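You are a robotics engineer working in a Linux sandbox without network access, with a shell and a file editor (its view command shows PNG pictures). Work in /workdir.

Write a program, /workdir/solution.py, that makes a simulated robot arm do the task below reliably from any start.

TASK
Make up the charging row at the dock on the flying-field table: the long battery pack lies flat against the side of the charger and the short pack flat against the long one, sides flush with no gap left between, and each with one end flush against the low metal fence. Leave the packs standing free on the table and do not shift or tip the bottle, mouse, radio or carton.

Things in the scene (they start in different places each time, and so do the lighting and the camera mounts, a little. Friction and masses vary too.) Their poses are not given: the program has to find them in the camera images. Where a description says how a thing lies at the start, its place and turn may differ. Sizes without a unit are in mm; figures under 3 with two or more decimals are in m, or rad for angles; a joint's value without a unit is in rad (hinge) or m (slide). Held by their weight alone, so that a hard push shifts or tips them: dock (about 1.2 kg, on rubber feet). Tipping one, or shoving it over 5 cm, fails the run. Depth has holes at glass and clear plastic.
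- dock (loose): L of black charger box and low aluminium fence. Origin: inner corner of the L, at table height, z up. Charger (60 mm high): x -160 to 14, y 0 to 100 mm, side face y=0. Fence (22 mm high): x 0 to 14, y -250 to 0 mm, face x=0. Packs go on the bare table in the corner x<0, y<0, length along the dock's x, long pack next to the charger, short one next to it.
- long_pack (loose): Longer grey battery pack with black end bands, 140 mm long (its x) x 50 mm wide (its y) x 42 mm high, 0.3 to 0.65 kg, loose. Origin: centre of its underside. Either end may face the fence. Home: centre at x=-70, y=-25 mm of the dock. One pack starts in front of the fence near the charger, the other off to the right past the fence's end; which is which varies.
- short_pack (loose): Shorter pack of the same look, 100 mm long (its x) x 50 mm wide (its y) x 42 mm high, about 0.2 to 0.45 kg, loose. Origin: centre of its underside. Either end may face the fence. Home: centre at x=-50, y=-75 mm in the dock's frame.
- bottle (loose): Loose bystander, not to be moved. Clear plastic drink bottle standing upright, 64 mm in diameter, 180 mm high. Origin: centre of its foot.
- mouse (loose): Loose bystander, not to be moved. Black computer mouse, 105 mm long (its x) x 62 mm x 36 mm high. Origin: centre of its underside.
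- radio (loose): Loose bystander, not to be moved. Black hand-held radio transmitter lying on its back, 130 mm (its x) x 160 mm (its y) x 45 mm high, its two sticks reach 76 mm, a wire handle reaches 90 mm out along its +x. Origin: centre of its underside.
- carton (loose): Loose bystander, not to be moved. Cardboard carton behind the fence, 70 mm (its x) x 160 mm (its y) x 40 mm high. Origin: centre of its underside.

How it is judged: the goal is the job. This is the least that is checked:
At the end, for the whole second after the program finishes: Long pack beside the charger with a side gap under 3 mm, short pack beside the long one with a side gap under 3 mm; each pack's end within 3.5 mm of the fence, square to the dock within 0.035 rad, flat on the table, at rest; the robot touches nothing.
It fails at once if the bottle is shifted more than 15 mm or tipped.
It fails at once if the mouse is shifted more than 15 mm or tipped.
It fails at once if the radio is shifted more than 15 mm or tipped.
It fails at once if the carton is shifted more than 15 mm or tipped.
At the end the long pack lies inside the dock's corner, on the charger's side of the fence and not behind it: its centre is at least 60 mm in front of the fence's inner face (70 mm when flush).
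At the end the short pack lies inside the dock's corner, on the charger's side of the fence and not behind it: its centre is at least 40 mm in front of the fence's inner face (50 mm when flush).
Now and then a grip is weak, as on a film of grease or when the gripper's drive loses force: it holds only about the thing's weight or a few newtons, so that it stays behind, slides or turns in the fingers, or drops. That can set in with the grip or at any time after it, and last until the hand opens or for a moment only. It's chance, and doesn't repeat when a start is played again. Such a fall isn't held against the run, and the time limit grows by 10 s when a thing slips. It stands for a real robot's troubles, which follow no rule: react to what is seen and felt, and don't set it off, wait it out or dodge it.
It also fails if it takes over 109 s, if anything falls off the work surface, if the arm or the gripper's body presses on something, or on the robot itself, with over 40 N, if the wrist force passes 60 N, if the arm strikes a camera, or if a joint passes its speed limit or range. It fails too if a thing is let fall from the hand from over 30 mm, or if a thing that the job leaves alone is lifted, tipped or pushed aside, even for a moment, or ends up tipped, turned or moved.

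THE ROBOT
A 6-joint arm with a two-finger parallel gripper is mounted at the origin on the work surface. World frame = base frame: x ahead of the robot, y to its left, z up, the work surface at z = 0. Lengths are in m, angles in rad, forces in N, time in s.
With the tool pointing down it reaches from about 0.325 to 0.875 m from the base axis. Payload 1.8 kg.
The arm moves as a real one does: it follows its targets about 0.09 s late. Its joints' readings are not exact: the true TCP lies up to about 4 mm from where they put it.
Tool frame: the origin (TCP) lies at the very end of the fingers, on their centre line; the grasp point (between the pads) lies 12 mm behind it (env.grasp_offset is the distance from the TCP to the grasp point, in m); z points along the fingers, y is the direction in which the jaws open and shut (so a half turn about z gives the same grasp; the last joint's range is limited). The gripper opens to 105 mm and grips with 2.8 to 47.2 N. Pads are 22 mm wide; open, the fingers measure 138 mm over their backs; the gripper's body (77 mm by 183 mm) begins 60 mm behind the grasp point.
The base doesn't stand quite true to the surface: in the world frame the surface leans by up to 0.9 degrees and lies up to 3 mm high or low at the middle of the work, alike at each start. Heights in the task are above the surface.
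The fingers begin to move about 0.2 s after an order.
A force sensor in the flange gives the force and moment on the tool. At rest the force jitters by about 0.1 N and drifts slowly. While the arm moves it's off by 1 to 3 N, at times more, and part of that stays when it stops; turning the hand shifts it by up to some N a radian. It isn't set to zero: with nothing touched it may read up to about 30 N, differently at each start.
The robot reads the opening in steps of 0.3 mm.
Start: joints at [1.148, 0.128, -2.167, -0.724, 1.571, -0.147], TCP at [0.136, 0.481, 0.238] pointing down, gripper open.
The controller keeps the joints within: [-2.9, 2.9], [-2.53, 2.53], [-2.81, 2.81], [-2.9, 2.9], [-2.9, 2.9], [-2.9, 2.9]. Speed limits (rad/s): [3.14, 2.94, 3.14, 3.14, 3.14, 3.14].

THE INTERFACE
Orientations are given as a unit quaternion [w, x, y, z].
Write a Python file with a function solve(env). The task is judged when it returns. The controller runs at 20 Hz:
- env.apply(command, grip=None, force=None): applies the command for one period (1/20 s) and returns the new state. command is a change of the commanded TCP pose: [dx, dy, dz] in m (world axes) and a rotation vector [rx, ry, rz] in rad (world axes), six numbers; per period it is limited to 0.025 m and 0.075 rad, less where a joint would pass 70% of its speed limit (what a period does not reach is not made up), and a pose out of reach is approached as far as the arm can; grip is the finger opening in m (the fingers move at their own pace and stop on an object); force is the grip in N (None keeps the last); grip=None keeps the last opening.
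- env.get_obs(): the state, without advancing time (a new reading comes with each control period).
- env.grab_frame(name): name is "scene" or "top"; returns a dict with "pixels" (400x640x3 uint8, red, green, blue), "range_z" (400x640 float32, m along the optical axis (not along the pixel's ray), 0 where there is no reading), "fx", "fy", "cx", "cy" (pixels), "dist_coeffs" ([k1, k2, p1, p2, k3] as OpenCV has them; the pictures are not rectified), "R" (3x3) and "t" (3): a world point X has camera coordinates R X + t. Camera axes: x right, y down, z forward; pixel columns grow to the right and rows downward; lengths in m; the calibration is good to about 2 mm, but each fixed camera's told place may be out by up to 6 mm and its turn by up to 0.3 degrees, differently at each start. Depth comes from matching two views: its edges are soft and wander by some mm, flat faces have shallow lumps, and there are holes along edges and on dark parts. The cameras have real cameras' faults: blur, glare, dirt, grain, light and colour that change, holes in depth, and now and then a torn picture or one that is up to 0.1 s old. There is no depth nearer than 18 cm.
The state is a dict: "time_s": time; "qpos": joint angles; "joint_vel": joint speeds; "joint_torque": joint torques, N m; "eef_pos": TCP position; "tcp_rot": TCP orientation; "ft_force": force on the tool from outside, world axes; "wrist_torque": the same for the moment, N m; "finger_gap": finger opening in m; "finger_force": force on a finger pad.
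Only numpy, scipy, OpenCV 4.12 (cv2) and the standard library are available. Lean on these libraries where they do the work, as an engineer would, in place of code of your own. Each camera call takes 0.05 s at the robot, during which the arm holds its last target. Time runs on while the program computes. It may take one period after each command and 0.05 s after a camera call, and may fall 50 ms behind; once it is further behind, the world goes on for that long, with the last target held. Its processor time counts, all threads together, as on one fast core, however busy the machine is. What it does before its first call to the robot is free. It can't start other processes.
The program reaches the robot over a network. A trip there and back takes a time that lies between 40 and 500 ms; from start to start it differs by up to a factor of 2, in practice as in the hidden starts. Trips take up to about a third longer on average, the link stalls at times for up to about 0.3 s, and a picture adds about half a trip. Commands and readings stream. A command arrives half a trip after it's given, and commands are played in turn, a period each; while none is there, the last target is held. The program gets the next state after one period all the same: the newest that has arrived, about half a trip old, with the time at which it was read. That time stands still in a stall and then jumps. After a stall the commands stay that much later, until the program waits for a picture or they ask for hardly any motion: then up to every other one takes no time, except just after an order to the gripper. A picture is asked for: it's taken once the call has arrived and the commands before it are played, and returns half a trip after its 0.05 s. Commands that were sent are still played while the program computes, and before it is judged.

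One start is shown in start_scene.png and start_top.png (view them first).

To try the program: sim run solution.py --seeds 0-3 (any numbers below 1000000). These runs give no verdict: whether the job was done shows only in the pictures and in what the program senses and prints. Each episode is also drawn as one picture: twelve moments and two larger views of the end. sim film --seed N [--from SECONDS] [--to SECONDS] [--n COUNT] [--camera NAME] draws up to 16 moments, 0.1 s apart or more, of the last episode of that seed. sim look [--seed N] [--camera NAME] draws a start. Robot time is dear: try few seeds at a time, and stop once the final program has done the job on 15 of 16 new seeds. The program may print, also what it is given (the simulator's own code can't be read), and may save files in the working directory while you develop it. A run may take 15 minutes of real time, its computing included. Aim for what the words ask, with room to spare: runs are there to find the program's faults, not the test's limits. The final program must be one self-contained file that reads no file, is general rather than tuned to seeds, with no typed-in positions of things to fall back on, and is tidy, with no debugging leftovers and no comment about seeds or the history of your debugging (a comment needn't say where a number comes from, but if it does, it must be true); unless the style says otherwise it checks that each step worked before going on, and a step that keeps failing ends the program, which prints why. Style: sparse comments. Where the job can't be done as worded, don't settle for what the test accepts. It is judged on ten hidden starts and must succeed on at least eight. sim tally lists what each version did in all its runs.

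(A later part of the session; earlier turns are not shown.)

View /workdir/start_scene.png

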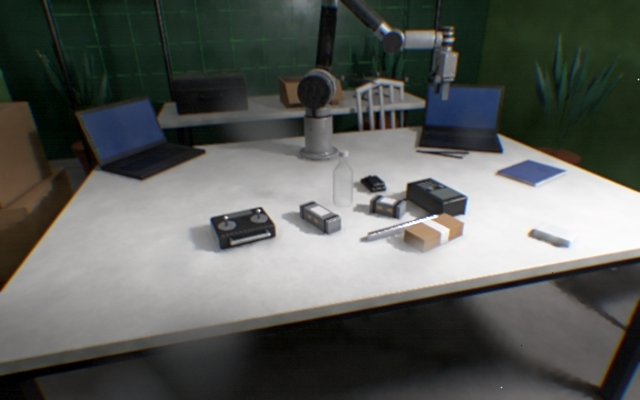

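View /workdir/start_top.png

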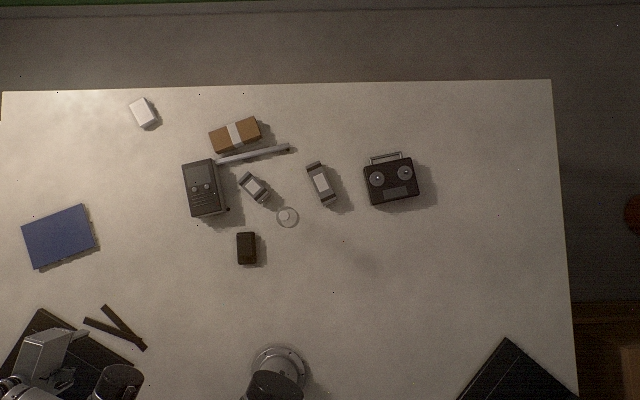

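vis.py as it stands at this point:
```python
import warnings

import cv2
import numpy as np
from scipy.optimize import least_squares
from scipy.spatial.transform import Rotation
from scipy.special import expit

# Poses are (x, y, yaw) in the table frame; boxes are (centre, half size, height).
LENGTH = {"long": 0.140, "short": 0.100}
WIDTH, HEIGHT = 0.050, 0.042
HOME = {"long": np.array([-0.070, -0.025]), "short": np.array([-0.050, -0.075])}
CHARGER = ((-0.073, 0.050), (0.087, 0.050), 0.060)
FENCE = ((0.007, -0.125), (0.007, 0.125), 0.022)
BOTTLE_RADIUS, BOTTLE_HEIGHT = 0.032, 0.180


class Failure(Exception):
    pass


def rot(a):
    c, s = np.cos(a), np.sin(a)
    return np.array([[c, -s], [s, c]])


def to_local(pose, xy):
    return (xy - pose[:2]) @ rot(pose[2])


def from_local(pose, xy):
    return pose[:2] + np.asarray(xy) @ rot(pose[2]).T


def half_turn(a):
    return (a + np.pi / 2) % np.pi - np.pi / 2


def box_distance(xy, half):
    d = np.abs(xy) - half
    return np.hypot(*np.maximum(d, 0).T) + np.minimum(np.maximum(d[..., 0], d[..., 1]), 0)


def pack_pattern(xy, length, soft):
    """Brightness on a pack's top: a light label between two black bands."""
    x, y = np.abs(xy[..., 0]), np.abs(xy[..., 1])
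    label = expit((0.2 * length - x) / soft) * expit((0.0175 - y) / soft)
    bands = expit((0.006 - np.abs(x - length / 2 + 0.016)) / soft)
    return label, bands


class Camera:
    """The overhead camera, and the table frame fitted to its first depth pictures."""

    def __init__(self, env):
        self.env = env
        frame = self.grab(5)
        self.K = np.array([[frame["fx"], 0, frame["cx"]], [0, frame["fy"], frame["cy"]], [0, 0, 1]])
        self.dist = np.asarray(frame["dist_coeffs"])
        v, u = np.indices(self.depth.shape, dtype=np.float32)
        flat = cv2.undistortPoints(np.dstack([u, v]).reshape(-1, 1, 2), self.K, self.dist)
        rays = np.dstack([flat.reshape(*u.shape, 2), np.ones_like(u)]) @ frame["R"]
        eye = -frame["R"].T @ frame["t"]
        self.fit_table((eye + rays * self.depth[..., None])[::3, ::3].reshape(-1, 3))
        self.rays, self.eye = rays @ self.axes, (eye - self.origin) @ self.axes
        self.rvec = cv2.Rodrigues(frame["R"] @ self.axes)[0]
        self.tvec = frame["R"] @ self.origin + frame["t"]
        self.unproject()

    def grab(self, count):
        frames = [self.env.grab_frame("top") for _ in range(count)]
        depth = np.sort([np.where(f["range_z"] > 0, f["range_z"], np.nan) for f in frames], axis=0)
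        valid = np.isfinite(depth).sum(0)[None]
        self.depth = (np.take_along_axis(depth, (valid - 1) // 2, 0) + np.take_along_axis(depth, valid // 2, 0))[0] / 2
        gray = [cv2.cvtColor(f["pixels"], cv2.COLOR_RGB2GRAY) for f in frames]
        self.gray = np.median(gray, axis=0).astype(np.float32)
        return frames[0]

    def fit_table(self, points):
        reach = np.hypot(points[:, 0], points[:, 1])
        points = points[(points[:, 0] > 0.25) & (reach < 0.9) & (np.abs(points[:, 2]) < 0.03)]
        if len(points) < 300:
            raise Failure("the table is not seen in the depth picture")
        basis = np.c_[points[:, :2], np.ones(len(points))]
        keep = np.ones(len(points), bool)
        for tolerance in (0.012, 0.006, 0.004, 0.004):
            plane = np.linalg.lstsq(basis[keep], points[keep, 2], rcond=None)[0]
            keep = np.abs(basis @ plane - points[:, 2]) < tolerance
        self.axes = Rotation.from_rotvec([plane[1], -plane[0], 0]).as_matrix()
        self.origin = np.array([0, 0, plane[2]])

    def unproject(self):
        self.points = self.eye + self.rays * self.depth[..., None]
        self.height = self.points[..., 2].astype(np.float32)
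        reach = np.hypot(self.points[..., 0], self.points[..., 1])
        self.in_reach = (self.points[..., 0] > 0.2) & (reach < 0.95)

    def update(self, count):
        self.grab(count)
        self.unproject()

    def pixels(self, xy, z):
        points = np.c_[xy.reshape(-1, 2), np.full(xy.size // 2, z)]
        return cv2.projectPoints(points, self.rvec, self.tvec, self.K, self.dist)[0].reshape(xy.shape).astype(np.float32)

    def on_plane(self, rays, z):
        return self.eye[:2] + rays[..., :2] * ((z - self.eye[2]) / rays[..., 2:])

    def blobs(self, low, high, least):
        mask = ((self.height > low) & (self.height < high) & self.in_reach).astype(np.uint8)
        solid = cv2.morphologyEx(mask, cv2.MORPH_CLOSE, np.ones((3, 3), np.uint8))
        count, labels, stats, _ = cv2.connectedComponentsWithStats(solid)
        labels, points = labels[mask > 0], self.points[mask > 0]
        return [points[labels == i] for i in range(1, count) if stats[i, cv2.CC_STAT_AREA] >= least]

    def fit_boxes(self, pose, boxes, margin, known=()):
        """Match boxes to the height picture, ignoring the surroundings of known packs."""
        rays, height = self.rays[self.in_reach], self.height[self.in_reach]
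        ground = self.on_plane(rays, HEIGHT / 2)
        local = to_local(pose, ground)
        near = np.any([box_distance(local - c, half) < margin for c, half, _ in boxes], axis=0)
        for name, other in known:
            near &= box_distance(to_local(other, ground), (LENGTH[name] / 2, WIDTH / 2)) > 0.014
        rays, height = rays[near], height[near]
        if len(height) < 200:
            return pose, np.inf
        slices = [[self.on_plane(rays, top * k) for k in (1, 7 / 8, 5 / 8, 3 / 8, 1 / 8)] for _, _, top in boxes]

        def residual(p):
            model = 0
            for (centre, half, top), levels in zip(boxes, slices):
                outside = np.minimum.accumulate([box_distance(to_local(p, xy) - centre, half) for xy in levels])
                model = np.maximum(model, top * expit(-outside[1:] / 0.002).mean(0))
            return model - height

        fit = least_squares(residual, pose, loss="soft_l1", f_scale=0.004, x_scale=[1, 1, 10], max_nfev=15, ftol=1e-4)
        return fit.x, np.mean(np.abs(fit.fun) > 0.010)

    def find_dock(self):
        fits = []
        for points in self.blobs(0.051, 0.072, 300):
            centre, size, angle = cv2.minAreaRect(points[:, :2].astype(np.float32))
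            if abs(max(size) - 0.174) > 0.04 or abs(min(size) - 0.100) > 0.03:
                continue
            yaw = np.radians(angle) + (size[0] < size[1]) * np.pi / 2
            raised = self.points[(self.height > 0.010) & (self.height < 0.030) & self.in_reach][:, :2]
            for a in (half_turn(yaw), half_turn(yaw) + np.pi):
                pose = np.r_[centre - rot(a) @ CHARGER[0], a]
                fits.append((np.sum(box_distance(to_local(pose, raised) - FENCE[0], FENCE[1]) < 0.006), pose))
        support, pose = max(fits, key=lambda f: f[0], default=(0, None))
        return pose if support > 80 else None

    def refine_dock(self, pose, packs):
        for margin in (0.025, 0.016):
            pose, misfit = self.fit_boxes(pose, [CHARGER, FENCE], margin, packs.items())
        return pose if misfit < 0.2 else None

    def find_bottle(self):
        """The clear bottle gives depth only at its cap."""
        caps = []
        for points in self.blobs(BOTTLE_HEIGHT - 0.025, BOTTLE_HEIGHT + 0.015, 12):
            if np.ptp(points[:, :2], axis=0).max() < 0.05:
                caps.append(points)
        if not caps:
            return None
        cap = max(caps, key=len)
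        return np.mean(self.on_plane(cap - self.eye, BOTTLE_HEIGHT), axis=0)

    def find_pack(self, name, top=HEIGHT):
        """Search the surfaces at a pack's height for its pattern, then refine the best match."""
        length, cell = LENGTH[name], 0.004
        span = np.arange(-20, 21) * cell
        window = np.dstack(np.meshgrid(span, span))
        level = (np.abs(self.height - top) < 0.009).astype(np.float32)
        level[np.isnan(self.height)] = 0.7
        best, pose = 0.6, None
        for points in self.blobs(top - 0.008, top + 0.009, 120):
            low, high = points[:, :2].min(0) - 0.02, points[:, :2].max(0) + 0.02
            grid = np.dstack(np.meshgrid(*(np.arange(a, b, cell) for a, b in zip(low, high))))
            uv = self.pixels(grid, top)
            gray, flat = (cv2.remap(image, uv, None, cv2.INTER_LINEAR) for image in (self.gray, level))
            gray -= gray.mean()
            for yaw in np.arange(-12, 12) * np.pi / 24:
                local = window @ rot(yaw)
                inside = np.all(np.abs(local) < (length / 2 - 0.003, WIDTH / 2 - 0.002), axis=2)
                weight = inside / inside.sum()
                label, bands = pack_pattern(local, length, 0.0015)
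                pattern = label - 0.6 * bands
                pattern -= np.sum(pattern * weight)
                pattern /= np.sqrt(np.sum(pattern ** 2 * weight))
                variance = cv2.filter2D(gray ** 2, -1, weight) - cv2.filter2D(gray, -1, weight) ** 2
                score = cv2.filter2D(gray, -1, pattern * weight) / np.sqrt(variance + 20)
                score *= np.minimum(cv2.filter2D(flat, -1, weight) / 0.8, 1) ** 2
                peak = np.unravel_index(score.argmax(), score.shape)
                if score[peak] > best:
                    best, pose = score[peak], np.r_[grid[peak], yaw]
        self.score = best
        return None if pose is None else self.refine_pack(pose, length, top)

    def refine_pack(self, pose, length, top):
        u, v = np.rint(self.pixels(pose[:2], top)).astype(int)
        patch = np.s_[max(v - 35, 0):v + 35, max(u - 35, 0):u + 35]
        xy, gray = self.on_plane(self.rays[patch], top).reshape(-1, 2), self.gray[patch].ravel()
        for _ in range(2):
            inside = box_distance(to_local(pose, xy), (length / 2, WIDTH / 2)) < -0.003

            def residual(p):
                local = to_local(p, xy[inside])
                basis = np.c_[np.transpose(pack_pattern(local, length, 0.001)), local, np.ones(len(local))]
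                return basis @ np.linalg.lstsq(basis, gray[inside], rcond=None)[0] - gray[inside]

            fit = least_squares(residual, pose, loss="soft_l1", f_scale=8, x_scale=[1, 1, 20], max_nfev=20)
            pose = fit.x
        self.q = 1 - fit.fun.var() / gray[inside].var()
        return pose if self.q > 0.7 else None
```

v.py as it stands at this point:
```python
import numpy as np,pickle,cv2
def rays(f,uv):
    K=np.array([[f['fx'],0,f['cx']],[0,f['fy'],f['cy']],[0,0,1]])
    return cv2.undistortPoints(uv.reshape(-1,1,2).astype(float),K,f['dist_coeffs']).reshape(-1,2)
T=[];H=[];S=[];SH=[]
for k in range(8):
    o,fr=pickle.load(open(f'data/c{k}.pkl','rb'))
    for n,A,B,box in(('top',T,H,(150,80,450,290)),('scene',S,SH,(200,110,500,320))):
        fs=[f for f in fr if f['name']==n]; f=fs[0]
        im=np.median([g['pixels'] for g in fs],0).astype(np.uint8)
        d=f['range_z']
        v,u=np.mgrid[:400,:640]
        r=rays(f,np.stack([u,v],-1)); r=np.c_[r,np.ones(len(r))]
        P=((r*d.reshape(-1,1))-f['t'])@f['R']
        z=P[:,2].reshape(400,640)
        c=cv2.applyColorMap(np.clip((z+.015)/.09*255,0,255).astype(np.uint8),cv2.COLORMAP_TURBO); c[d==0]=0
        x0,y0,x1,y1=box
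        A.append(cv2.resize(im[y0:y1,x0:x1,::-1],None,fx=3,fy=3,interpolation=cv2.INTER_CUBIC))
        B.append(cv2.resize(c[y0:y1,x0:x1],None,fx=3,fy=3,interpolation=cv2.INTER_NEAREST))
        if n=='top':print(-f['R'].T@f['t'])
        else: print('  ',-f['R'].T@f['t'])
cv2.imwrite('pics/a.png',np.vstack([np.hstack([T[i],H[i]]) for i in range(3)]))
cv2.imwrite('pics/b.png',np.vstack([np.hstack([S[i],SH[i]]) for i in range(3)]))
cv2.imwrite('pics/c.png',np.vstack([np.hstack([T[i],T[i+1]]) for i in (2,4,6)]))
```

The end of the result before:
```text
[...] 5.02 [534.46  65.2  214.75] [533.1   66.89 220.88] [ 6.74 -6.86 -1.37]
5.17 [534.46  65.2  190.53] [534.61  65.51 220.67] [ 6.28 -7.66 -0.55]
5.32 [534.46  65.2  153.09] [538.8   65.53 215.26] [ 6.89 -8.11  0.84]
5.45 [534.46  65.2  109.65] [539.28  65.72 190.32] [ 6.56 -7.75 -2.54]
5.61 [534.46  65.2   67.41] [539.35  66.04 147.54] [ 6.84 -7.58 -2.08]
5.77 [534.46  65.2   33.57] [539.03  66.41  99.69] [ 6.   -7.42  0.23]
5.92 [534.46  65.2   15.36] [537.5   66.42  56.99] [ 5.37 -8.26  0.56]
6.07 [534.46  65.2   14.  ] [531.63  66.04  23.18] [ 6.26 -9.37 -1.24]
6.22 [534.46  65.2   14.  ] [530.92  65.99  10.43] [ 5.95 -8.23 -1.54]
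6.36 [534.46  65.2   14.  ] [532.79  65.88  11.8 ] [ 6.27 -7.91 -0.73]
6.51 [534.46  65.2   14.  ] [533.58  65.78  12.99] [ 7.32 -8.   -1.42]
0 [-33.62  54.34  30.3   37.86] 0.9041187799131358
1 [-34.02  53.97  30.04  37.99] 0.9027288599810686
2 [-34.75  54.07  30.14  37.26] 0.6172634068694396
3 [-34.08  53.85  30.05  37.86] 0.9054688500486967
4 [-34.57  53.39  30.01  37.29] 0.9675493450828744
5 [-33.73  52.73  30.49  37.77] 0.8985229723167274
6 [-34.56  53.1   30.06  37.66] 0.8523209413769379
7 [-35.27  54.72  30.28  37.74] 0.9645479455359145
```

```bash
cd /workdir; cat > solution.py <<'E'
"""Make up the charging row: set each pack down near its place, then push it home by touch."""
import cv2
import numpy as np
from scipy.optimize import least_squares
from scipy.spatial.transform import Rotation
from scipy.special import expit

# Poses are (x, y, yaw) in the table frame; boxes are (centre, half size, height).
LENGTH = {"long": 0.140, "short": 0.100}
WIDTH, HEIGHT = 0.050, 0.042
HALF = {name: np.array([length, WIDTH]) / 2 for name, length in LENGTH.items()}
HOME = {"long": np.array([-0.070, -0.025]), "short": np.array([-0.050, -0.075])}
CHARGER = ((-0.073, 0.050), (0.087, 0.050), 0.060)
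FENCE = ((0.007, -0.125), (0.007, 0.125), 0.022)
BOTTLE_RADIUS, BOTTLE_HEIGHT = 0.032, 0.180

# Places in the dock's frame.
ENTRY_GAP = np.array([0.016, 0.034])
SIDING = np.array([-0.070, -0.175])
LOOKOUT = np.array([-0.110, 0.190])

BODY = np.array([0.0385, 0.0915])
BODY_RISE = 0.072
PAD, FINGER = 0.011, 0.016
WORK_Z, HIGH_Z = 0.015, 0.210

PERIOD = 0.05
TIME_LIMIT = 109.0
FLUSH, SQUARE = 0.0018, 0.022


class Failure(Exception):
    pass


def rot(a):
    c, s = np.cos(a), np.sin(a)
    return np.array([[c, -s], [s, c]])


def to_local(pose, xy):
    return (xy - pose[:2]) @ rot(pose[2])


def from_local(pose, xy):
    return pose[:2] + np.asarray(xy) @ rot(pose[2]).T


def half_turn(a):
    return (a + np.pi / 2) % np.pi - np.pi / 2


def box_distance(xy, half):
    d = np.abs(xy) - half
    return np.hypot(*np.maximum(d, 0).T) + np.minimum(np.maximum(d[..., 0], d[..., 1]), 0)


def clearance(pose, half, points):
    return np.min(box_distance(to_local(pose, points[:, :2]), half), initial=1.0)


def pack_pattern(xy, length, soft):
    """The marks on a pack's top: a light label between two black bands."""
    x, y = np.abs(xy[..., 0]), np.abs(xy[..., 1])
    label = expit((0.2 * length - x) / soft) * expit((0.0175 - y) / soft)
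    bands = expit((0.006 - np.abs(x - length / 2 + 0.016)) / soft)
    return label, bands


class Camera:
    """The overhead camera, and the table frame fitted to its first depth pictures."""

    def __init__(self, env):
        self.env = env
        frame = self.grab(5)
        self.K = np.array([[frame["fx"], 0, frame["cx"]], [0, frame["fy"], frame["cy"]], [0, 0, 1]])
        self.dist = np.asarray(frame["dist_coeffs"])
        v, u = np.indices(self.depth.shape, dtype=np.float32)
        flat = cv2.undistortPoints(np.dstack([u, v]).reshape(-1, 1, 2), self.K, self.dist)
        rays = np.dstack([flat.reshape(*u.shape, 2), np.ones_like(u)]) @ frame["R"]
        eye = -frame["R"].T @ frame["t"]
        self.fit_table((eye + rays * self.depth[..., None])[::3, ::3].reshape(-1, 3))
        self.rays, self.eye = rays @ self.axes, (eye - self.origin) @ self.axes
        self.rvec = cv2.Rodrigues(frame["R"] @ self.axes)[0]
        self.tvec = frame["R"] @ self.origin + frame["t"]
        self.unproject()

    def grab(self, count):
        frames = [self.env.grab_frame("top") for _ in range(count)]
        depth = np.sort([np.where(f["range_z"] > 0, f["range_z"], np.nan) for f in frames], axis=0)
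        valid = np.isfinite(depth).sum(0)
        self.depth = np.take_along_axis(depth, np.array([(valid - 1) // 2, valid // 2]), 0).mean(0)
        gray = [cv2.cvtColor(f["pixels"], cv2.COLOR_RGB2GRAY) for f in frames]
        self.gray = np.median(gray, axis=0).astype(np.float32)
        return frames[0]

    def fit_table(self, points):
        reach = np.hypot(points[:, 0], points[:, 1])
        points = points[(points[:, 0] > 0.25) & (reach < 0.9) & (np.abs(points[:, 2]) < 0.03)]
        if len(points) < 300:
            raise Failure("the table is not seen in the depth picture")
        basis = np.c_[points[:, :2], np.ones(len(points))]
        keep = np.ones(len(points), bool)
        for tolerance in (0.012, 0.006, 0.004, 0.004):
            plane = np.linalg.lstsq(basis[keep], points[keep, 2], rcond=None)[0]
            keep = np.abs(basis @ plane - points[:, 2]) < tolerance
        self.axes = Rotation.from_rotvec([plane[1], -plane[0], 0]).as_matrix()
        self.origin = np.array([0, 0, plane[2]])

    def unproject(self):
        self.points = self.eye + self.rays * self.depth[..., None]
        self.height = self.points[..., 2].astype(np.float32)
        reach = np.hypot(self.points[..., 0], self.points[..., 1])
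        robot = cv2.dilate((self.height > BOTTLE_HEIGHT + 0.02).astype(np.uint8), np.ones((9, 9), np.uint8))
        self.usable = (self.points[..., 0] > 0.2) & (reach < 0.95) & (robot == 0)

    def update(self, count):
        self.grab(count)
        self.unproject()

    def pixels(self, xy, z):
        points = np.c_[xy.reshape(-1, 2), np.full(xy.size // 2, z)]
        uv = cv2.projectPoints(points, self.rvec, self.tvec, self.K, self.dist)[0]
        return uv.reshape(xy.shape).astype(np.float32)

    def on_plane(self, rays, z):
        return self.eye[:2] + rays[..., :2] * ((z - self.eye[2]) / rays[..., 2:])

    def band(self, low, high):
        return ((self.height > low) & (self.height < high) & self.usable).astype(np.uint8)

    def blobs(self, low, high, least):
        mask = self.band(low, high)
        solid = cv2.morphologyEx(mask, cv2.MORPH_CLOSE, np.ones((3, 3), np.uint8))
        count, labels, stats, _ = cv2.connectedComponentsWithStats(solid)
        labels, points = labels[mask > 0], self.points[mask > 0]
        return [points[labels == i] for i in range(1, count) if stats[i, cv2.CC_STAT_AREA] >= least]

    def obstacles(self):
        mask = self.band(0.013, 0.12)
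        mask &= cv2.boxFilter(mask, -1, (3, 3), normalize=False) >= 5
        return self.points[mask > 0][::2]

    def find_bottle(self):
        """The clear bottle gives depth only at its cap."""
        caps = [points for points in self.blobs(BOTTLE_HEIGHT - 0.025, BOTTLE_HEIGHT + 0.015, 12)
                if np.ptp(points[:, :2], axis=0).max() < 0.05]
        if not caps:
            return None
        return self.on_plane(max(caps, key=len) - self.eye, BOTTLE_HEIGHT).mean(0)

    def find_dock(self, packs):
        """Take the charger-sized blob and the turn of it that the fence supports best."""
        low = self.points[self.band(0.010, 0.030) > 0][:, :2]
        best, dock = 80, None
        for points in self.blobs(0.051, 0.072, 300):
            centre, size, angle = cv2.minAreaRect(points[:, :2].astype(np.float32))
            if abs(max(size) - 0.174) > 0.04 or abs(min(size) - 0.100) > 0.03:
                continue
            yaw = half_turn(np.radians(angle) + (size[0] < size[1]) * np.pi / 2)
            for turn in (yaw, yaw + np.pi):
                pose = np.r_[centre - rot(turn) @ CHARGER[0], turn]
                support = np.sum(box_distance(to_local(pose, low) - FENCE[0], FENCE[1]) < 0.006)
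                if support > best:
                    best, dock = support, pose
        return None if dock is None else self.refine_dock(dock, packs)

    def refine_dock(self, pose, packs):
        """Match the charger and the fence to the height picture, away from the packs."""
        rays, height = self.rays[self.usable], self.height[self.usable]
        ground = self.on_plane(rays, HEIGHT / 2)
        boxes = (CHARGER, FENCE)
        for margin in (0.025, 0.018):
            local = to_local(pose, ground)
            near = np.any([box_distance(local - centre, half) < margin for centre, half, _ in boxes], axis=0)
            for name, pack in packs.items():
                near &= box_distance(to_local(pack, ground), HALF[name]) > 0.014
            if near.sum() < 500:
                return None
            slices = [[self.on_plane(rays[near], top * k / 8) for k in (8, 7, 5, 3, 1)] for _, _, top in boxes]

            def residual(p):
                model = 0
                for (centre, half, top), levels in zip(boxes, slices):
                    outside = np.minimum.accumulate([box_distance(to_local(p, xy) - centre, half) for xy in levels])
                    model = np.maximum(model, top * expit(-outside[1:] / 0.002).mean(0))
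                return model - height[near]

            fit = least_squares(residual, pose, loss="soft_l1", f_scale=0.004, x_scale=[1, 1, 10],
                                max_nfev=15, ftol=1e-4)
            pose = fit.x
        return pose if np.mean(np.abs(fit.fun) > 0.010) < 0.2 else None

    def find_pack(self, name):
        """Search the surfaces at a pack's height for its marks, then refine the best match."""
        cell = 0.004
        span = np.arange(-20, 21) * cell
        window = np.dstack(np.meshgrid(span, span))
        level = (np.abs(self.height - HEIGHT) < 0.009).astype(np.float32)
        level[np.isnan(self.height)] = 0.7
        kernels = []
        for yaw in np.arange(-12, 12) * np.pi / 24:
            local = window @ rot(yaw)
            inside = np.all(np.abs(local) < HALF[name] - 0.0025, axis=2)
            weight = inside / inside.sum()
            label, bands = pack_pattern(local, LENGTH[name], 0.0015)
            pattern = label - 0.6 * bands
            pattern -= np.sum(pattern * weight)
            kernels.append((yaw, weight, pattern * weight / np.sqrt(np.sum(pattern ** 2 * weight))))
        best, pose = 0.6, None
        for points in self.blobs(HEIGHT - 0.008, HEIGHT + 0.009, 120):
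            low, high = points[:, :2].min(0) - 0.02, points[:, :2].max(0) + 0.02
            grid = np.dstack(np.meshgrid(*(np.arange(a, b, cell) for a, b in zip(low, high))))
            uv = self.pixels(grid, HEIGHT)
            gray, flat = (cv2.remap(image, uv, None, cv2.INTER_LINEAR) for image in (self.gray, level))
            gray -= gray.mean()
            for yaw, weight, pattern in kernels:
                variance = cv2.filter2D(gray ** 2, -1, weight) - cv2.filter2D(gray, -1, weight) ** 2
                score = cv2.filter2D(gray, -1, pattern) / np.sqrt(variance + 20)
                score *= np.minimum(cv2.filter2D(flat, -1, weight) / 0.8, 1) ** 2
                peak = np.unravel_index(score.argmax(), score.shape)
                if score[peak] > best:
                    best, pose = score[peak], np.r_[grid[peak], yaw]
        return None if pose is None else self.refine_pack(name, pose)

    def refine_pack(self, name, pose):
        u, v = np.rint(self.pixels(pose[:2], HEIGHT)).astype(int)
        patch = np.s_[max(v - 35, 0):v + 35, max(u - 35, 0):u + 35]
        xy, gray = self.on_plane(self.rays[patch], HEIGHT).reshape(-1, 2), self.gray[patch].ravel()
        for _ in range(2):
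            inside = box_distance(to_local(pose, xy), HALF[name]) < -0.003
            if inside.sum() < 100:
                return None

            def residual(p):
                local = to_local(p, xy[inside])
                basis = np.column_stack([*pack_pattern(local, LENGTH[name], 0.001), local, np.ones(len(local))])
                return basis @ np.linalg.lstsq(basis, gray[inside], rcond=None)[0] - gray[inside]

            fit = least_squares(residual, pose, loss="soft_l1", f_scale=8, x_scale=[1, 1, 20], max_nfev=20)
            pose = fit.x
        return pose if fit.fun.var() < 0.25 * gray[inside].var() else None


class Arm:
    """Moves the hand, square to the table, in the camera's table frame."""

    def __init__(self, env, camera):
        self.env, self.axes, self.origin = env, camera.axes, camera.origin.copy()
        self.obs = env.get_obs()
        self.turn = Rotation.from_quat(np.roll(self.obs["tcp_rot"], -1))
        ahead = self.turn.apply([1, 0, 0])
        self.target, self.yaw = self.position, np.arctan2(ahead[1], ahead[0])

    @property
    def position(self):
        return (self.obs["eef_pos"] - self.origin) @ self.axes

    @property
    def pose(self):
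        return np.r_[self.target[:2], self.yaw]

    def correct(self, shift):
        """Things lie further by `shift` for the arm than they do for the camera."""
        self.origin += self.axes[:, :2] @ shift
        self.target = self.target - np.r_[shift, 0]

    def step(self, target=None, yaw=None, grip=None, force=None):
        target = self.target if target is None else target
        yaw = self.yaw if yaw is None else yaw
        turn = Rotation.from_matrix(self.axes) * Rotation.from_euler("xz", [np.pi, yaw])
        command = np.r_[self.axes @ (target - self.target), (turn * self.turn.inv()).as_rotvec()]
        self.obs = self.env.apply(command, grip, force)
        self.target, self.yaw, self.turn = target, yaw, turn

    def move(self, pose, z, speed=0.45, bend=(0, 0), proceed=lambda: True):
        start, z0 = self.pose, self.target[2]
        distance = np.linalg.norm(np.r_[pose[:2] - start[:2], z - z0]) + np.linalg.norm(bend)
        turn = pose[2] - start[2]
        swing = np.arctan2(pose[1], pose[0]) - np.arctan2(start[1], start[0])
        duration = max(1.5 * distance / speed, np.sqrt(4 * distance), 1.15 * abs(turn), 0.85 * abs(turn - swing))
        t = np.linspace(0, 1, int(duration / PERIOD) + 2)[1:]
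        t = t * t * (3 - 2 * t)
        for p, height in zip(arc(start, pose, bend, t), z0 + (z - z0) * t):
            self.step(np.r_[p[:2], height], p[2])
            if not proceed():
                return False
        return True

    def wait_for(self, done, seconds):
        for _ in range(int(seconds / PERIOD)):
            self.step()
            if done():
                return True
        return False

    def settle(self, tolerance):
        def error():
            return np.linalg.norm(self.position - self.target)

        if not self.wait_for(lambda: error() < tolerance, 1.5) and error() > 0.012:
            raise Failure("the hand does not reach its target")


def arc(start, end, bend, t):
    t = t[:, None]
    return start + (end - start) * t + 4 * t * (1 - t) * np.r_[bend, 0]


class Job:
    def __init__(self, env):
        self.camera = Camera(env)
        self.arm = Arm(env, self.camera)
        self.dock, self.bottle, self.packs = None, None, {}
        self.doubt = np.full(2, 0.012)  # of the camera against the arm, along the dock's axes
        self.drag = {}  # finger force that slides each pack
        self.survey()

    def survey(self, expected=None):
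        camera = self.camera
        guesses = {**self.packs, **(expected or {})}
        for attempt in range(3):
            if attempt:
                camera.update(5)
            packs = {}
            for name in LENGTH:
                pose = camera.refine_pack(name, guesses[name]) if name in guesses else None
                pose = camera.find_pack(name) if pose is None else pose
                if pose is not None:
                    packs[name] = pose
            dock = None if self.dock is None else camera.refine_dock(self.dock, packs)
            dock = camera.find_dock(packs) if dock is None else dock
            if self.bottle is None:
                self.bottle = camera.find_bottle()
            missing = [f"{name} pack" for name in LENGTH if name not in packs]
            missing += ["dock"] * (dock is None) + ["bottle"] * (self.bottle is None)
            if not missing:
                self.dock, self.packs = dock, packs
                points = camera.obstacles()
                self.obstacles = points[np.linalg.norm(points[:, :2] - self.bottle, axis=1) > 0.045]
                return
        raise Failure("cannot find the " + " or the ".join(missing) + " standing on the table")

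    def withdraw(self):
        arm = self.arm
        arm.move(arm.pose, max(arm.target[2], 0.10))
        goal = self.at_dock(LOOKOUT, arm.yaw - half_turn(self.dock[2]))
        if self.bottle_clearance(arc(arm.pose, goal, (0, 0), np.linspace(0, 1, 25))).min() < 0.015:
            arm.move(arm.pose, HIGH_Z)
        arm.move(goal, HIGH_Z)

    def look(self, expected=None):
        self.withdraw()
        self.camera.update(3)
        self.survey(expected)

    def at_dock(self, xy, turn=0.0):
        return np.r_[from_local(self.dock, xy), half_turn(self.dock[2]) + turn]

    def gaps(self, name):
        """The gap at the pack's end, the gap at its side, and its turn from square."""
        centre = to_local(self.dock, self.packs[name][:2])
        gap = HOME[name] - centre
        if name == "short":
            gap[1] = to_local(self.dock, self.packs["long"][:2])[1] - WIDTH - centre[1]
        return gap, half_turn(self.packs[name][2] - self.dock[2])

    def obstacles_besides(self, name):
        return self.obstacles[box_distance(to_local(self.packs[name], self.obstacles[:, :2]), HALF[name]) > 0.009]

    def bottle_clearance(self, path, halves=(BODY,)):
        bottle = self.bottle[None]
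        return np.array([min(clearance(pose, half, bottle) for half in halves) for pose in path]) - BOTTLE_RADIUS

    def hand_clearance(self, pose, opening, points):
        fingers = [np.r_[from_local(pose, (0, side * (opening + FINGER) / 2)), pose[2]] for side in (-1, 1)]
        return min(*(clearance(finger, (PAD, FINGER / 2), points) for finger in fingers),
                   clearance(pose, BODY, points[points[:, 2] > WORK_Z + BODY_RISE - 0.008]),
                   self.bottle_clearance([pose])[0])

    @staticmethod
    def height_under(path, halves, points):
        under = [box_distance(to_local(pose, points[:, :2]), half) < 0.007 for pose in path for half in halves]
        return np.max(points[np.any(under, axis=0), 2], initial=0.0)

    def reach(self, pose, opening):
        """Bring the empty hand over `pose`, then straight down to working height."""
        arm = self.arm
        path = arc(arm.pose, pose, (0, 0), np.linspace(0, 1, 25))
        fingers = (PAD + 0.01, max(opening, arm.obs["finger_gap"]) / 2 + FINGER + 0.01)
        z = max(self.height_under(path, [fingers], self.obstacles), HEIGHT) + 0.025
        if self.bottle_clearance(path).min() < 0.015:
            z = HIGH_Z
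        if arm.target[2] < z:
            arm.move(arm.pose, z)
        arm.step(grip=opening, force=12)
        arm.move(pose, max(z, min(arm.target[2], 0.085)))
        if arm.target[2] > 0.10:
            arm.move(pose, 0.075)
        arm.settle(0.004)
        clear = arm.move(pose, WORK_Z, speed=0.10, proceed=lambda: arm.obs["finger_force"] < 3)
        if clear:
            arm.settle(0.002)
        return clear

    def choose_grasp(self, name):
        pack, points = self.packs[name], self.obstacles_besides(name)
        points = points[np.linalg.norm(points[:, :2] - pack[:2], axis=1) < 0.16]
        yaw = self.at_dock((0, 0), half_turn(pack[2] - self.dock[2]))[2]
        options = []
        for along in (0, -0.01, 0.01, -0.02, 0.02):
            for across in (0, -0.005, 0.005, -0.01, 0.01):
                pose = np.r_[from_local(np.r_[pack[:2], yaw], (along, across)), yaw]
                for opening in (0.09, 0.10, 0.08, 0.07, 0.062):
                    room = min((opening - WIDTH) / 2 - abs(across), self.hand_clearance(pose, opening, points))
                    merit = min(room, 0.018) - 0.2 * abs(along) - 0.1 * abs(across)
                    options.append((merit, room, pose, opening, along))
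        _, room, pose, opening, along = max(options, key=lambda option: option[0])
        if room < 0.002:
            raise Failure(f"no room for the fingers beside the {name} pack")
        return pose, opening, along

    def plan_carry(self, name, start, goal, along):
        """Bend the path away from the bottle and keep it as low as the things beneath allow."""
        halves = (HALF[name] + (abs(along), 0), (PAD, WIDTH / 2 + FINGER))
        t = np.linspace(0, 1, 15)

        def room(bend):
            return self.bottle_clearance(arc(start, goal, bend, t), (BODY, halves[0]))

        away = (start[:2] + goal[:2]) / 2 - self.bottle
        bends = [away / np.linalg.norm(away) * size for size in np.arange(6) * 0.01]
        bend = min(bends, key=lambda b: np.mean(np.maximum(0.03 - room(b), 0)) + 0.03 * np.linalg.norm(b))
        if room(bend)[1:-1].min() < 0.003:
            return bend, WORK_Z + HIGH_Z
        top = self.height_under(arc(start, goal, bend, t), halves, self.obstacles_besides(name))
        return bend, WORK_Z + top + 0.014

    def carry(self, name, place):
        arm = self.arm
        grasp, opening, along = self.choose_grasp(name)
        goal = self.at_dock(place)
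        release = np.r_[from_local(goal, (along, 0)), goal[2]]
        bend, z = self.plan_carry(name, grasp, release, along)

        def holding():
            return abs(arm.obs["finger_gap"] - WIDTH) < 0.005

        carried = self.reach(grasp, opening)
        if carried:
            arm.step(grip=0.0, force=28)
            arm.wait_for(lambda: holding() and arm.obs["finger_force"] > 15, 1.6)
            carried = holding() and arm.move(grasp, z, speed=0.15, proceed=holding)
            carried = carried and arm.move(release, z, speed=0.25, bend=bend, proceed=holding)
            if arm.obs["finger_gap"] > WIDTH - 0.012:
                # A light grip lets the fingers slide down a pack that has sagged in them.
                arm.step(force=12)
                arm.settle(0.004)
                arm.move(arm.pose, WORK_Z + 0.012, speed=0.10)
                arm.move(arm.pose, WORK_Z, speed=0.03)
                arm.settle(0.002)
                carried = carried and holding()
                let_go = arm.position[:2]
                wide = max(arm.obs["finger_gap"], WIDTH) + 0.014
                arm.step(grip=wide)
                arm.wait_for(lambda: arm.obs["finger_gap"] > wide - 0.004, 1.5)
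        self.look({name: goal})
        if not carried:
            print(f"lost hold of the {name} pack")
            return
        miss = to_local(self.packs[name], let_go)[1]
        if abs(miss) < 0.018 and abs(half_turn(self.packs[name][2] - goal[2])) < 0.05:
            arm.correct(rot(self.packs[name][2])[:, 1] * miss)
            self.doubt[1] = 0.004

    def choose_push(self, name, centre, axis, standoff):
        """Stand the shut fingers behind the pack, turning the hand if the bottle is in its way."""
        points = self.obstacles_besides(name)
        options = []
        for quarter in (0, 1):
            spot = centre.copy()
            spot[axis] -= HALF[name][axis] + (PAD, FINGER)[axis ^ quarter] + standoff
            pose = self.at_dock(spot, quarter * np.pi / 2)
            room = min(self.hand_clearance(pose, 0.0, points) + 0.008, self.bottle_clearance([pose])[0])
            options.append((min(room, 0.02) - 0.002 * abs(pose[2] - self.arm.yaw), room, pose))
        _, room, pose = max(options, key=lambda option: option[0])
        return pose if room > 0.006 else None

    def push(self, name, centre, axis, gap, skew):
        """Slide a pack along a dock axis until the finger feels it meet its stop."""
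        arm = self.arm
        standoff = self.doubt[axis] + 0.005 + skew * PAD
        pose = self.choose_push(name, centre, axis, standoff)
        if pose is None or not self.reach(pose, 0.0):
            return False
        start, direction = arm.target, np.r_[rot(self.dock[2])[:, axis], 0]
        end, margin = standoff + gap, self.doubt[axis]
        sent, touch, sliding, seated, stamp = 0.0, None, [], False, None
        while not seated and sent < end + margin + 0.003:
            # The dock slides under a few newtons and readings come late, so the last stretch is a creep.
            speed = np.clip((end - margin - sent) / 0.3, 0.003, 0.022)
            if arm.obs["time_s"] != stamp:
                sent += speed * PERIOD
            stamp = arm.obs["time_s"]
            arm.step(start + direction * sent)
            gone, force = (arm.position - start) @ direction, arm.obs["finger_force"]
            if touch is None:
                if force > 0.06:
                    touch = gone
                    end, margin = touch + gap, 0.0025 + min(skew, 0.05) * HALF[name][1 - axis]
                continue
            if gone < end - margin and force > 0.06:
                sliding.append(force)
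            if len(sliding) >= 4:
                self.drag[name] = np.median(sliding)
            if len(sliding) >= 4 or gone > end - margin:
                seated = force > 1.3 * self.drag.get(name, 1.0) + 0.6
        back = min(sent, gone) - 0.001
        arm.step(start + direction * back)
        arm.move(np.r_[(start + direction * (back - 0.008))[:2], arm.yaw], WORK_Z)
        if touch is not None and abs(touch - standoff) < self.doubt[axis] + 0.004:
            arm.correct(direction[:2] * (touch - standoff))
            self.doubt[axis] = 0.003
        return touch is not None and gone > end - margin

    def seat(self, name):
        """Fence first: only then does the long pack's tail clear the charger's foot."""
        gap, skew = self.gaps(name)
        centre = to_local(self.dock, self.packs[name][:2])
        done = True
        if gap[0] > FLUSH:
            spot = centre - (0, np.clip(0.004 - gap[1], 0, 0.004))
            done = self.push(name, spot, 0, gap[0], abs(skew))
            centre[0] += gap[0]
            self.packs[name] = self.at_dock(centre)
        if done and (gap[1] > FLUSH or abs(skew) > SQUARE):
            self.push(name, centre, 1, gap[1], abs(skew))
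            centre[1] += gap[1]
        self.look({name: self.at_dock(centre)})

    def is_home(self, name):
        gap, skew = self.gaps(name)
        return np.all(gap < FLUSH) and np.all(gap > -0.004) and abs(skew) < SQUARE

    def is_lined_up(self, name):
        gap, skew = self.gaps(name)
        return np.all(gap > -0.004) and np.all(gap < ENTRY_GAP + 0.018) and abs(skew) < 0.15

    def short_is_in_the_way(self):
        outline = from_local(self.packs["short"], HALF["short"] * [(1, 1), (1, -1), (-1, 1), (-1, -1)])
        x, y = to_local(self.dock, outline).T
        return y.max() > SIDING[1] + 0.04 and y.min() < 0 and x.max() > -0.20 and x.min() < 0

    def next_step(self):
        for name in LENGTH:
            if self.is_home(name):
                continue
            if name == "long" and self.short_is_in_the_way():
                if not (self.is_lined_up("long") and self.is_lined_up("short")):
                    return "move the short pack aside", 8, lambda: self.carry("short", SIDING)
            if self.is_lined_up(name):
                return f"push the {name} pack home", 8, lambda: self.seat(name)
            return f"carry the {name} pack to the dock", 8, lambda: self.carry(name, HOME[name] - ENTRY_GAP)
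        return None

    def report(self):
        for name in LENGTH:
            gap, skew = self.gaps(name)
            print(f"{name} pack: end gap {gap[0] * 1e3:.1f} mm, side gap {gap[1] * 1e3:.1f} mm, turn {skew:.3f} rad")

    def run(self):
        history = []
        while step := self.next_step():
            title, seconds, action = step
            now = self.arm.obs["time_s"]
            if history.count(title) >= 4:
                raise Failure(f"keeps failing to {title}")
            if now + seconds > TIME_LIMIT:
                raise Failure(f"no time left to {title}")
            print(f"{now:5.1f} s: {title}")
            history.append(title)
            action()


def solve(env):
    job = None
    try:
        job = Job(env)
        job.run()
        print("the row is made up")
    except Failure as failure:
        print("stopped:", failure)
    if job:
        job.report()
E
cat > dev_tail.py <<'E'


import pickle, os
_LOG=[];_VIEWS=[];_tag=['']
def _wrap(cls,n,after=None):
    f=getattr(cls,n)
    def g(self,*a,**k):
        old=_tag[0]; _tag[0]=n; i=len(_LOG); r=f(self,*a,**k); _tag[0]=old
        if after: after(self,a,r,i)
        return r
    setattr(cls,n,g)
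_step=Arm.step
def _s(self,*a,**k):
    _step(self,*a,**k); o=self.obs
    _LOG.append((_tag[0],o['time_s'],self.target,self.position,o['ft_force']@self.axes,o['wrist_torque'],o['finger_gap'],o['finger_force'],o['qpos']))
Arm.step=_s
np.set_printoptions(precision=1,suppress=True,linewidth=200)
def _sv(j,a,r,i):
    if not _VIEWS: j.d0=j.dock; j.b0=j.bottle; print('   bottle',to_local(j.dock,j.bottle)*1e3)
    b=j.camera.find_bottle()
    print('   dock',(j.dock-j.d0)*1e3,'bot',None if b is None else (b-j.b0)*1e3,*[f'{n} {j.gaps(n)[0]*1e3} {j.gaps(n)[1]*1e3:.0f}' for n in LENGTH],'org',j.arm.origin*1e3)
    _VIEWS.append((j.camera.gray,j.camera.depth,j.dock,dict(j.packs))); _VIEWS[0]=_VIEWS[0][:4]+({k:v for k,v in j.camera.__dict__.items() if k!='env'},)
_wrap(Job,'survey',_sv)
def _pu(j,a,r,i):
    L=[l for l in _LOG[i:] if l[0]=='push']
    print(f'   push {a[0]} ax{a[2]} gap {a[3]*1e3:.1f} ok={r} yaw {j.arm.yaw-j.dock[2]:.1f} drag {j.drag.get(a[0],0):.2f} dur {len(L)*.05:.1f} fmax {max([l[7] for l in L],default=0):.2f} bottle {j.bottle_clearance([j.arm.pose])[0]*1e3:.0f}')
_wrap(Job,'push',_pu)
_wrap(Job,'choose_grasp',lambda j,a,r,i:print(f'   grasp open {r[1]} along {r[2]} bottle {j.bottle_clearance([r[0]])[0]*1e3:.0f}'))
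_wrap(Job,'plan_carry',lambda j,a,r,i:print(f'   bend {r[0]*1e3} z {r[1]*1e3:.0f}'))
for n in('reach','withdraw','carry'): _wrap(Job,n)
_solve=solve
def solve(env):
    try: _solve(env)
    finally:
        k='%03d%03d'%tuple(np.abs(_VIEWS[0][2][:2]*1e3)) if _VIEWS else 'x'
        print('   log',k); pickle.dump((_LOG,_VIEWS),open(f'/workdir/data/r{k}.pkl','wb'))
E
cat solution.py dev_tail.py > dev.py; sim run dev.py --seeds 0-1
```

```text
seed 0: ran (70.08 s, 1.12 s of it while the program computed)
  peaks (forces smoothed over 0.04 s; joint_speed as a share of its limit): {'wrist_N': 23.48, 'joint_speed': 0.5}
  printed:
       bottle [-248.1 -189.4]
       dock [0. 0. 0.] bot [0. 0.] long [ 50.  291.5] 207 short [  53.1 -285.5] -798 org [ 0.   0.  -7.4]
      1.4 s: move the short pack aside
       grasp open 0.09 along 0 bottle 56
       bend [0. 0.] z 29
       dock [0.1 0.3 0.3] bot [-0.4  0.3] long [ 50.2 291.8] 207 short [  16.9 -192.3] -3 org [ 0.   0.  -7.4]
     13.1 s: carry the long pack to the dock
       grasp open 0.09 along 0 bottle 53
       bend [ 0. -0.] z 77
       dock [ 0.7 -0.2 -2.4] bot [ 0.3 -0.3] long [14.2 33.2] 1 short [17. 66.] -1 org [-0.1 -0.6 -7.4]
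     24.6 s: push the long pack home
       push long ax0 gap 14.2 ok=True yaw 1.6 drag 0.60 dur 2.9 fmax 3.19 bottle 61
       push long ax1 gap 33.2 ok=True yaw 1.6 drag 0.54 dur 4.2 fmax 3.24 bottle 88
       dock [ 1.  -0.2  1.9] bot [0.2 0. ] long [ 1.5 -1.9] 8 short [ 18.2 101.1] -9 org [-6.   0.1 -7.5]
     41.4 s: carry the short pack to the dock
       grasp open 0.09 along 0 bottle 111
       bend [0. 0.] z 29
       dock [ 0.4 -0.1  3.1] bot [ 0.1 -0.1] long [ 1.1 -1.7] 8 short [19.1 34.9] -3 org [-6.   0.1 -7.5]
     52.4 s: push the short pack home
       push short ax0 gap 19.1 ok=True yaw 0.0 drag 0.35 dur 2.7 fmax 2.54 bottle 58
       push short ax1 gap 34.9 ok=True yaw 0.0 drag 0.57 dur 4.0 fmax 3.11 bottle 129
       dock [ 1.1 -0.4  2. ] bot [ 0.1 -0.1] long [ 1.7 -2. ] 9 short [ 0.9 -0.6] -9 org [-5.6  0.4 -7.5]
    the row is made up
    long pack: end gap 1.7 mm, side gap -2.0 mm, turn 0.009 rad
    short pack: end gap 0.9 mm, side gap -0.6 mm, turn -0.009 rad
       log 559165
seed 1: ran (61.98 s, 1.03 s of it while the program computed)
  peaks (forces smoothed over 0.04 s; joint_speed as a share of its limit): {'wrist_N': 7.62, 'joint_speed': 0.28}
  printed:
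       bottle [-231.3 -203.1]
       dock [0. 0. 0.] bot [0. 0.] long [ 50.1 341.9] -83 short [  62.3 -321. ] 56 org [  0.    0.  -11.2]
      1.2 s: move the short pack aside
       grasp open 0.09 along 0 bottle 55
       bend [0. 0.] z 43
       dock [ 0.3 -0.1 -0.3] bot [-1.7  2.1] long [ 50.3 341.7] -83 short [  20.6 -248.3] -4 org [  0.    0.  -11.2]
     10.6 s: carry the long pack to the dock
       grasp open 0.09 along 0 bottle 74
       bend [9.8 1.9] z 77
       dock [ 0.3  0.4 -2.1] bot [-0.4 -0.2] long [14.5 33.3] 4 short [20.4 60.8] -1 org [  1.7  -6.2 -11.1]
     21.8 s: push the long pack home
       push long ax0 gap 14.5 ok=True yaw 0.0 drag 0.65 dur 3.6 fmax 2.68 bottle 31
       push long ax1 gap 33.3 ok=True yaw 0.0 drag 0.55 dur 3.2 fmax 2.80 bottle 96
       dock [ 0.2 -0.2 -2.6] bot [-0.   0.2] long [-0.1 -1.3] 2 short [20.1 94.8] -1 org [  1.6  -3.5 -11.2]
     36.9 s: carry the short pack to the dock
       grasp open 0.09 along 0 bottle 90
       bend [0. 0.] z 29
       dock [ 0.6  0.1 -4.3] bot [ 0.1 -0.5] long [ 0.2 -1. ] 4 short [15.8 32.3] 0 org [  1.6  -3.5 -11.2]
     45.8 s: push the short pack home
       push short ax0 gap 15.8 ok=True yaw -0.0 drag 0.38 dur 2.5 fmax 1.53 bottle 40
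       push short ax1 gap 32.3 ok=True yaw -0.0 drag 0.28 dur 3.1 fmax 2.34 bottle 110
       dock [ 0.2  0.5 -0.8] bot [ 0.2 -0.4] long [-0.  -0.8] 0 short [ 0.9 -0.2] -4 org [  2.6  -4.1 -11.1]
    the row is made up
    long pack: end gap -0.0 mm, side gap -0.8 mm, turn 0.000 rad
    short pack: end gap 0.9 mm, side gap -0.2 mm, turn -0.004 rad
       log 661268
seed 0 drawn, picture: /workdir/pics/film_11_0.png
seed 1 drawn, picture: /workdir/pics/film_11_1.png
2 run
```

View /workdir/pics/film_11_0.png

```bash
cd /workdir; cat > ev.py <<'E'
import pickle,sys,numpy as np
from solution import *
np.set_printoptions(precision=1,suppress=True,linewidth=200)
def cam(V,i):
    c=Camera.__new__(Camera); c.__dict__.update(V[0][4]); c.gray,c.depth=V[i][:2]; c.unproject(); return c
def screen(c,d):
    xy=to_local(d,c.on_plane(c.rays,.06).reshape(-1,2)); g=c.gray.ravel()
    m=box_distance(xy-(-.032,.053),(.039,.044))<0
    for ky in(.033,.074): m&=np.hypot(*(xy-(-.075,ky)).T)>.012
    def res(p):
        q=xy[m]-p[:2]; b=np.c_[expit((.030-abs(q[:,0]))/.001)*expit((.0377-abs(q[:,1]))/.001),q,np.ones(len(q))]
        return b@np.linalg.lstsq(b,g[m],rcond=None)[0]-g[m]
    r=least_squares(res,[-.034,.053],loss='soft_l1',f_scale=5); return r.x,1-r.fun.var()/g[m].var()
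def patch(v,p,x0,x1,y0,y1,z):
    X,Y=np.meshgrid(np.arange(x0,x1,.5)*1e-3,np.arange(y1,y0,-.5)*1e-3); return cv2.remap(v.gray,v.pixels(from_local(p,np.stack([X,Y],-1)),z),None,cv2.INTER_CUBIC)
if __name__=='__main__':
  ims=[]
  for k in sys.argv[1:]:
    L,V=pickle.load(open(f'data/r{k}.pkl','rb'))
    for i,v in enumerate(V):
        c=cam(V,i); s,q=screen(c,v[2]); print(k,s*1e3,round(q,2),(from_local(v[2],s))*1e3,[ (to_local(v[2],p[:2])-s)*1e3 for p in v[3].values()])
    im=patch(c,v[2],-180,30,-130,60,.042); ims.append(im*220/np.percentile(im,98))
    F=np.array([l[4] for l in L]); d=np.linalg.norm(F-np.median(F,0),axis=1); i=d.argmax()
    if d[i]>12:
      for l in L[i-30:i+24:3]: print(l[0],round(l[1],2),l[2]*1e3,l[3]*1e3,l[4],round(l[6]*1e3,1),round(l[7],1))
  cv2.imwrite('pics/a.png',np.hstack(ims).clip(0,255).astype(np.uint8))
E
python3 ev.py 559165 661268
```

View /workdir/pics/a.png

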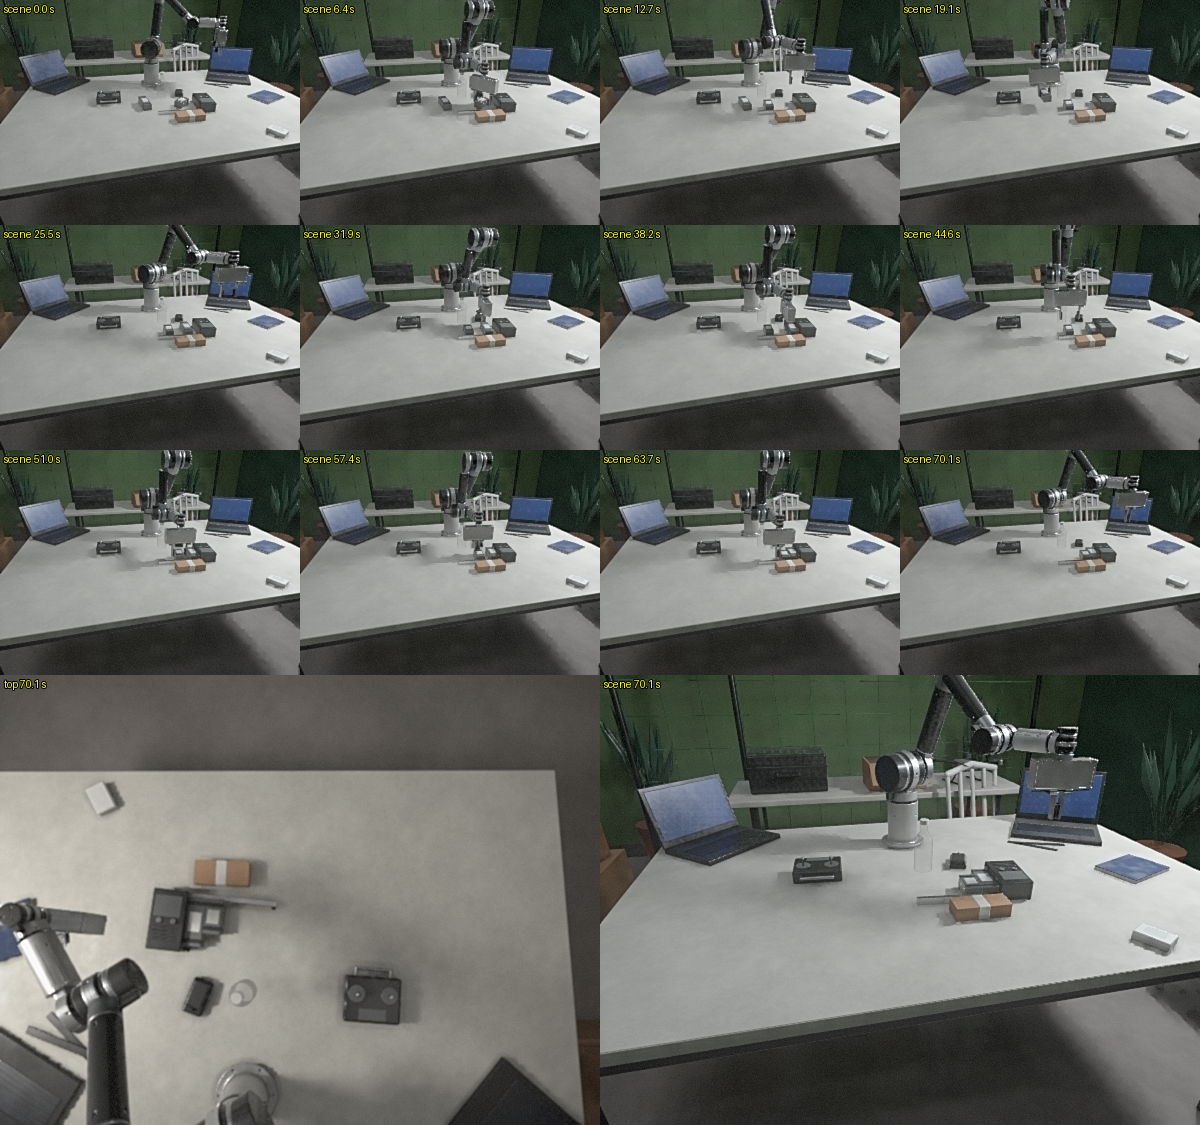

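```text
559165 [-34.8  54. ] 0.87 [531.5 223.3] [array([ -85.2, -370.6]), array([ -68.3, -135. ])]
559165 [-34.8  53.6] 0.88 [531.5 223.3] [array([ -85.3, -370.5]), array([ -32.1, -228.1])]
559165 [-35.6  54. ] 0.58 [531.4 223.3] [array([ -48.5, -112.2]), array([ -31.4, -228.2])]
559165 [-35.1  54.7] 0.59 [532.1 223.7] [array([-36.4, -77.8]), array([ -33.1, -228.8])]
559165 [-34.5  54.6] 0.88 [532.  223.6] [array([-36.6, -77.9]), array([ -34.6, -162.7])]
559165 [-35.1  55. ] 0.59 [532.2 223.8] [array([-36.6, -77.9]), array([ -15.8, -127.3])]
carry 47.18 [474.    5.7  29. ] [474.7   0.3  18.6] [10.6 -6.2 -8.8] 50.0 14.8
carry 47.33 [477.3  28.   29. ] [478.6  -0.4  31.6] [12.  -6.1 -7.3] 50.0 14.8
carry 47.49 [481.   52.8  29. ] [479.    5.   34.6] [ 11.6 -10.7  -5.3] 49.7 14.8
carry 47.64 [482.8  64.6  29. ] [476.9  30.   32.2] [10.7 -9.  -5.7] 50.0 14.8
carry 47.77 [482.8  64.6  29. ] [480.   52.2  32. ] [11.1 -7.3 -6. ] 50.0 14.8
carry 47.93 [482.8  64.6  28. ] [482.5  64.9  32. ] [11.7 -6.6 -6.2] 50.0 12.0
carry 48.07 [482.8  64.6  26.2] [483.6  65.3  32. ] [ 7.5 -6.9  7.8] 50.0 12.0
carry 48.22 [482.8  64.6  23. ] [483.8  65.3  31.5] [ 6.  -7.7 15.7] 50.0 12.0
carry 48.39 [482.8  64.6  19. ] [484.5  65.2  29.5] [ 7.9 -7.7 16.6] 50.0 12.0
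carry 48.53 [482.8  64.6  15.8] [485.1  65.1  26.9] [ 8.2 -9.  16.8] 50.0 12.0
carry 48.69 [482.8  64.6  15. ] [485.4  65.1  22.7] [11.4 -8.3 17.6] 50.0 12.0
carry 48.83 [482.8  64.6  15. ] [485.3  65.1  19.6] [11.  -8.6 17.4] 50.0 12.0
carry 48.98 [482.8  64.6  15. ] [485.3  65.1  18.9] [11.5 -8.4 16.3] 50.0 12.0
carry 49.14 [482.8  64.6  15. ] [485.3  65.1  18.9] [11.  -8.1 16.5] 50.0 12.0
carry 49.28 [482.8  64.6  15. ] [485.3  65.1  18.9] [11.2 -8.3 16.7] 50.0 12.0
carry 49.42 [482.8  64.6  15. ] [485.3  65.1  18.9] [11.1 -8.3 16.7] 50.0 12.0
carry 49.59 [482.8  64.6  15. ] [485.3  65.1  18.9] [11.4 -8.2 16.7] 50.0 12.0
carry 49.73 [482.8  64.6  15. ] [485.3  65.1  18.9] [11.4 -8.3 16.6] 50.0 12.0
661268 [-33.6  53.9] 0.88 [614.8 311.9] [array([ -86.6, -420.8]), array([ -78.7, -149.8])]
661268 [-33.9  54.1] 0.88 [614.8 311.9] [array([ -86.4, -420.8]), array([ -36.7, -222.5])]
661268 [-34.   53.6] 0.88 [614.8 311.9] [array([ -50.4, -111.9]), array([ -36.4, -222.6])]
661268 [-33.6  54.2] 0.88 [615.1 312. ] [array([-36.3, -77.9]), array([ -36.6, -222.7])]
661268 [-34.1  53.8] 0.88 [615.1 312. ] [array([-36.2, -77.9]), array([ -31.8, -160.2])]
661268 [-33.5  53.5] 0.88 [615.1 312. ] [array([-36.5, -77.8]), array([ -17.4, -127.6])]
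```

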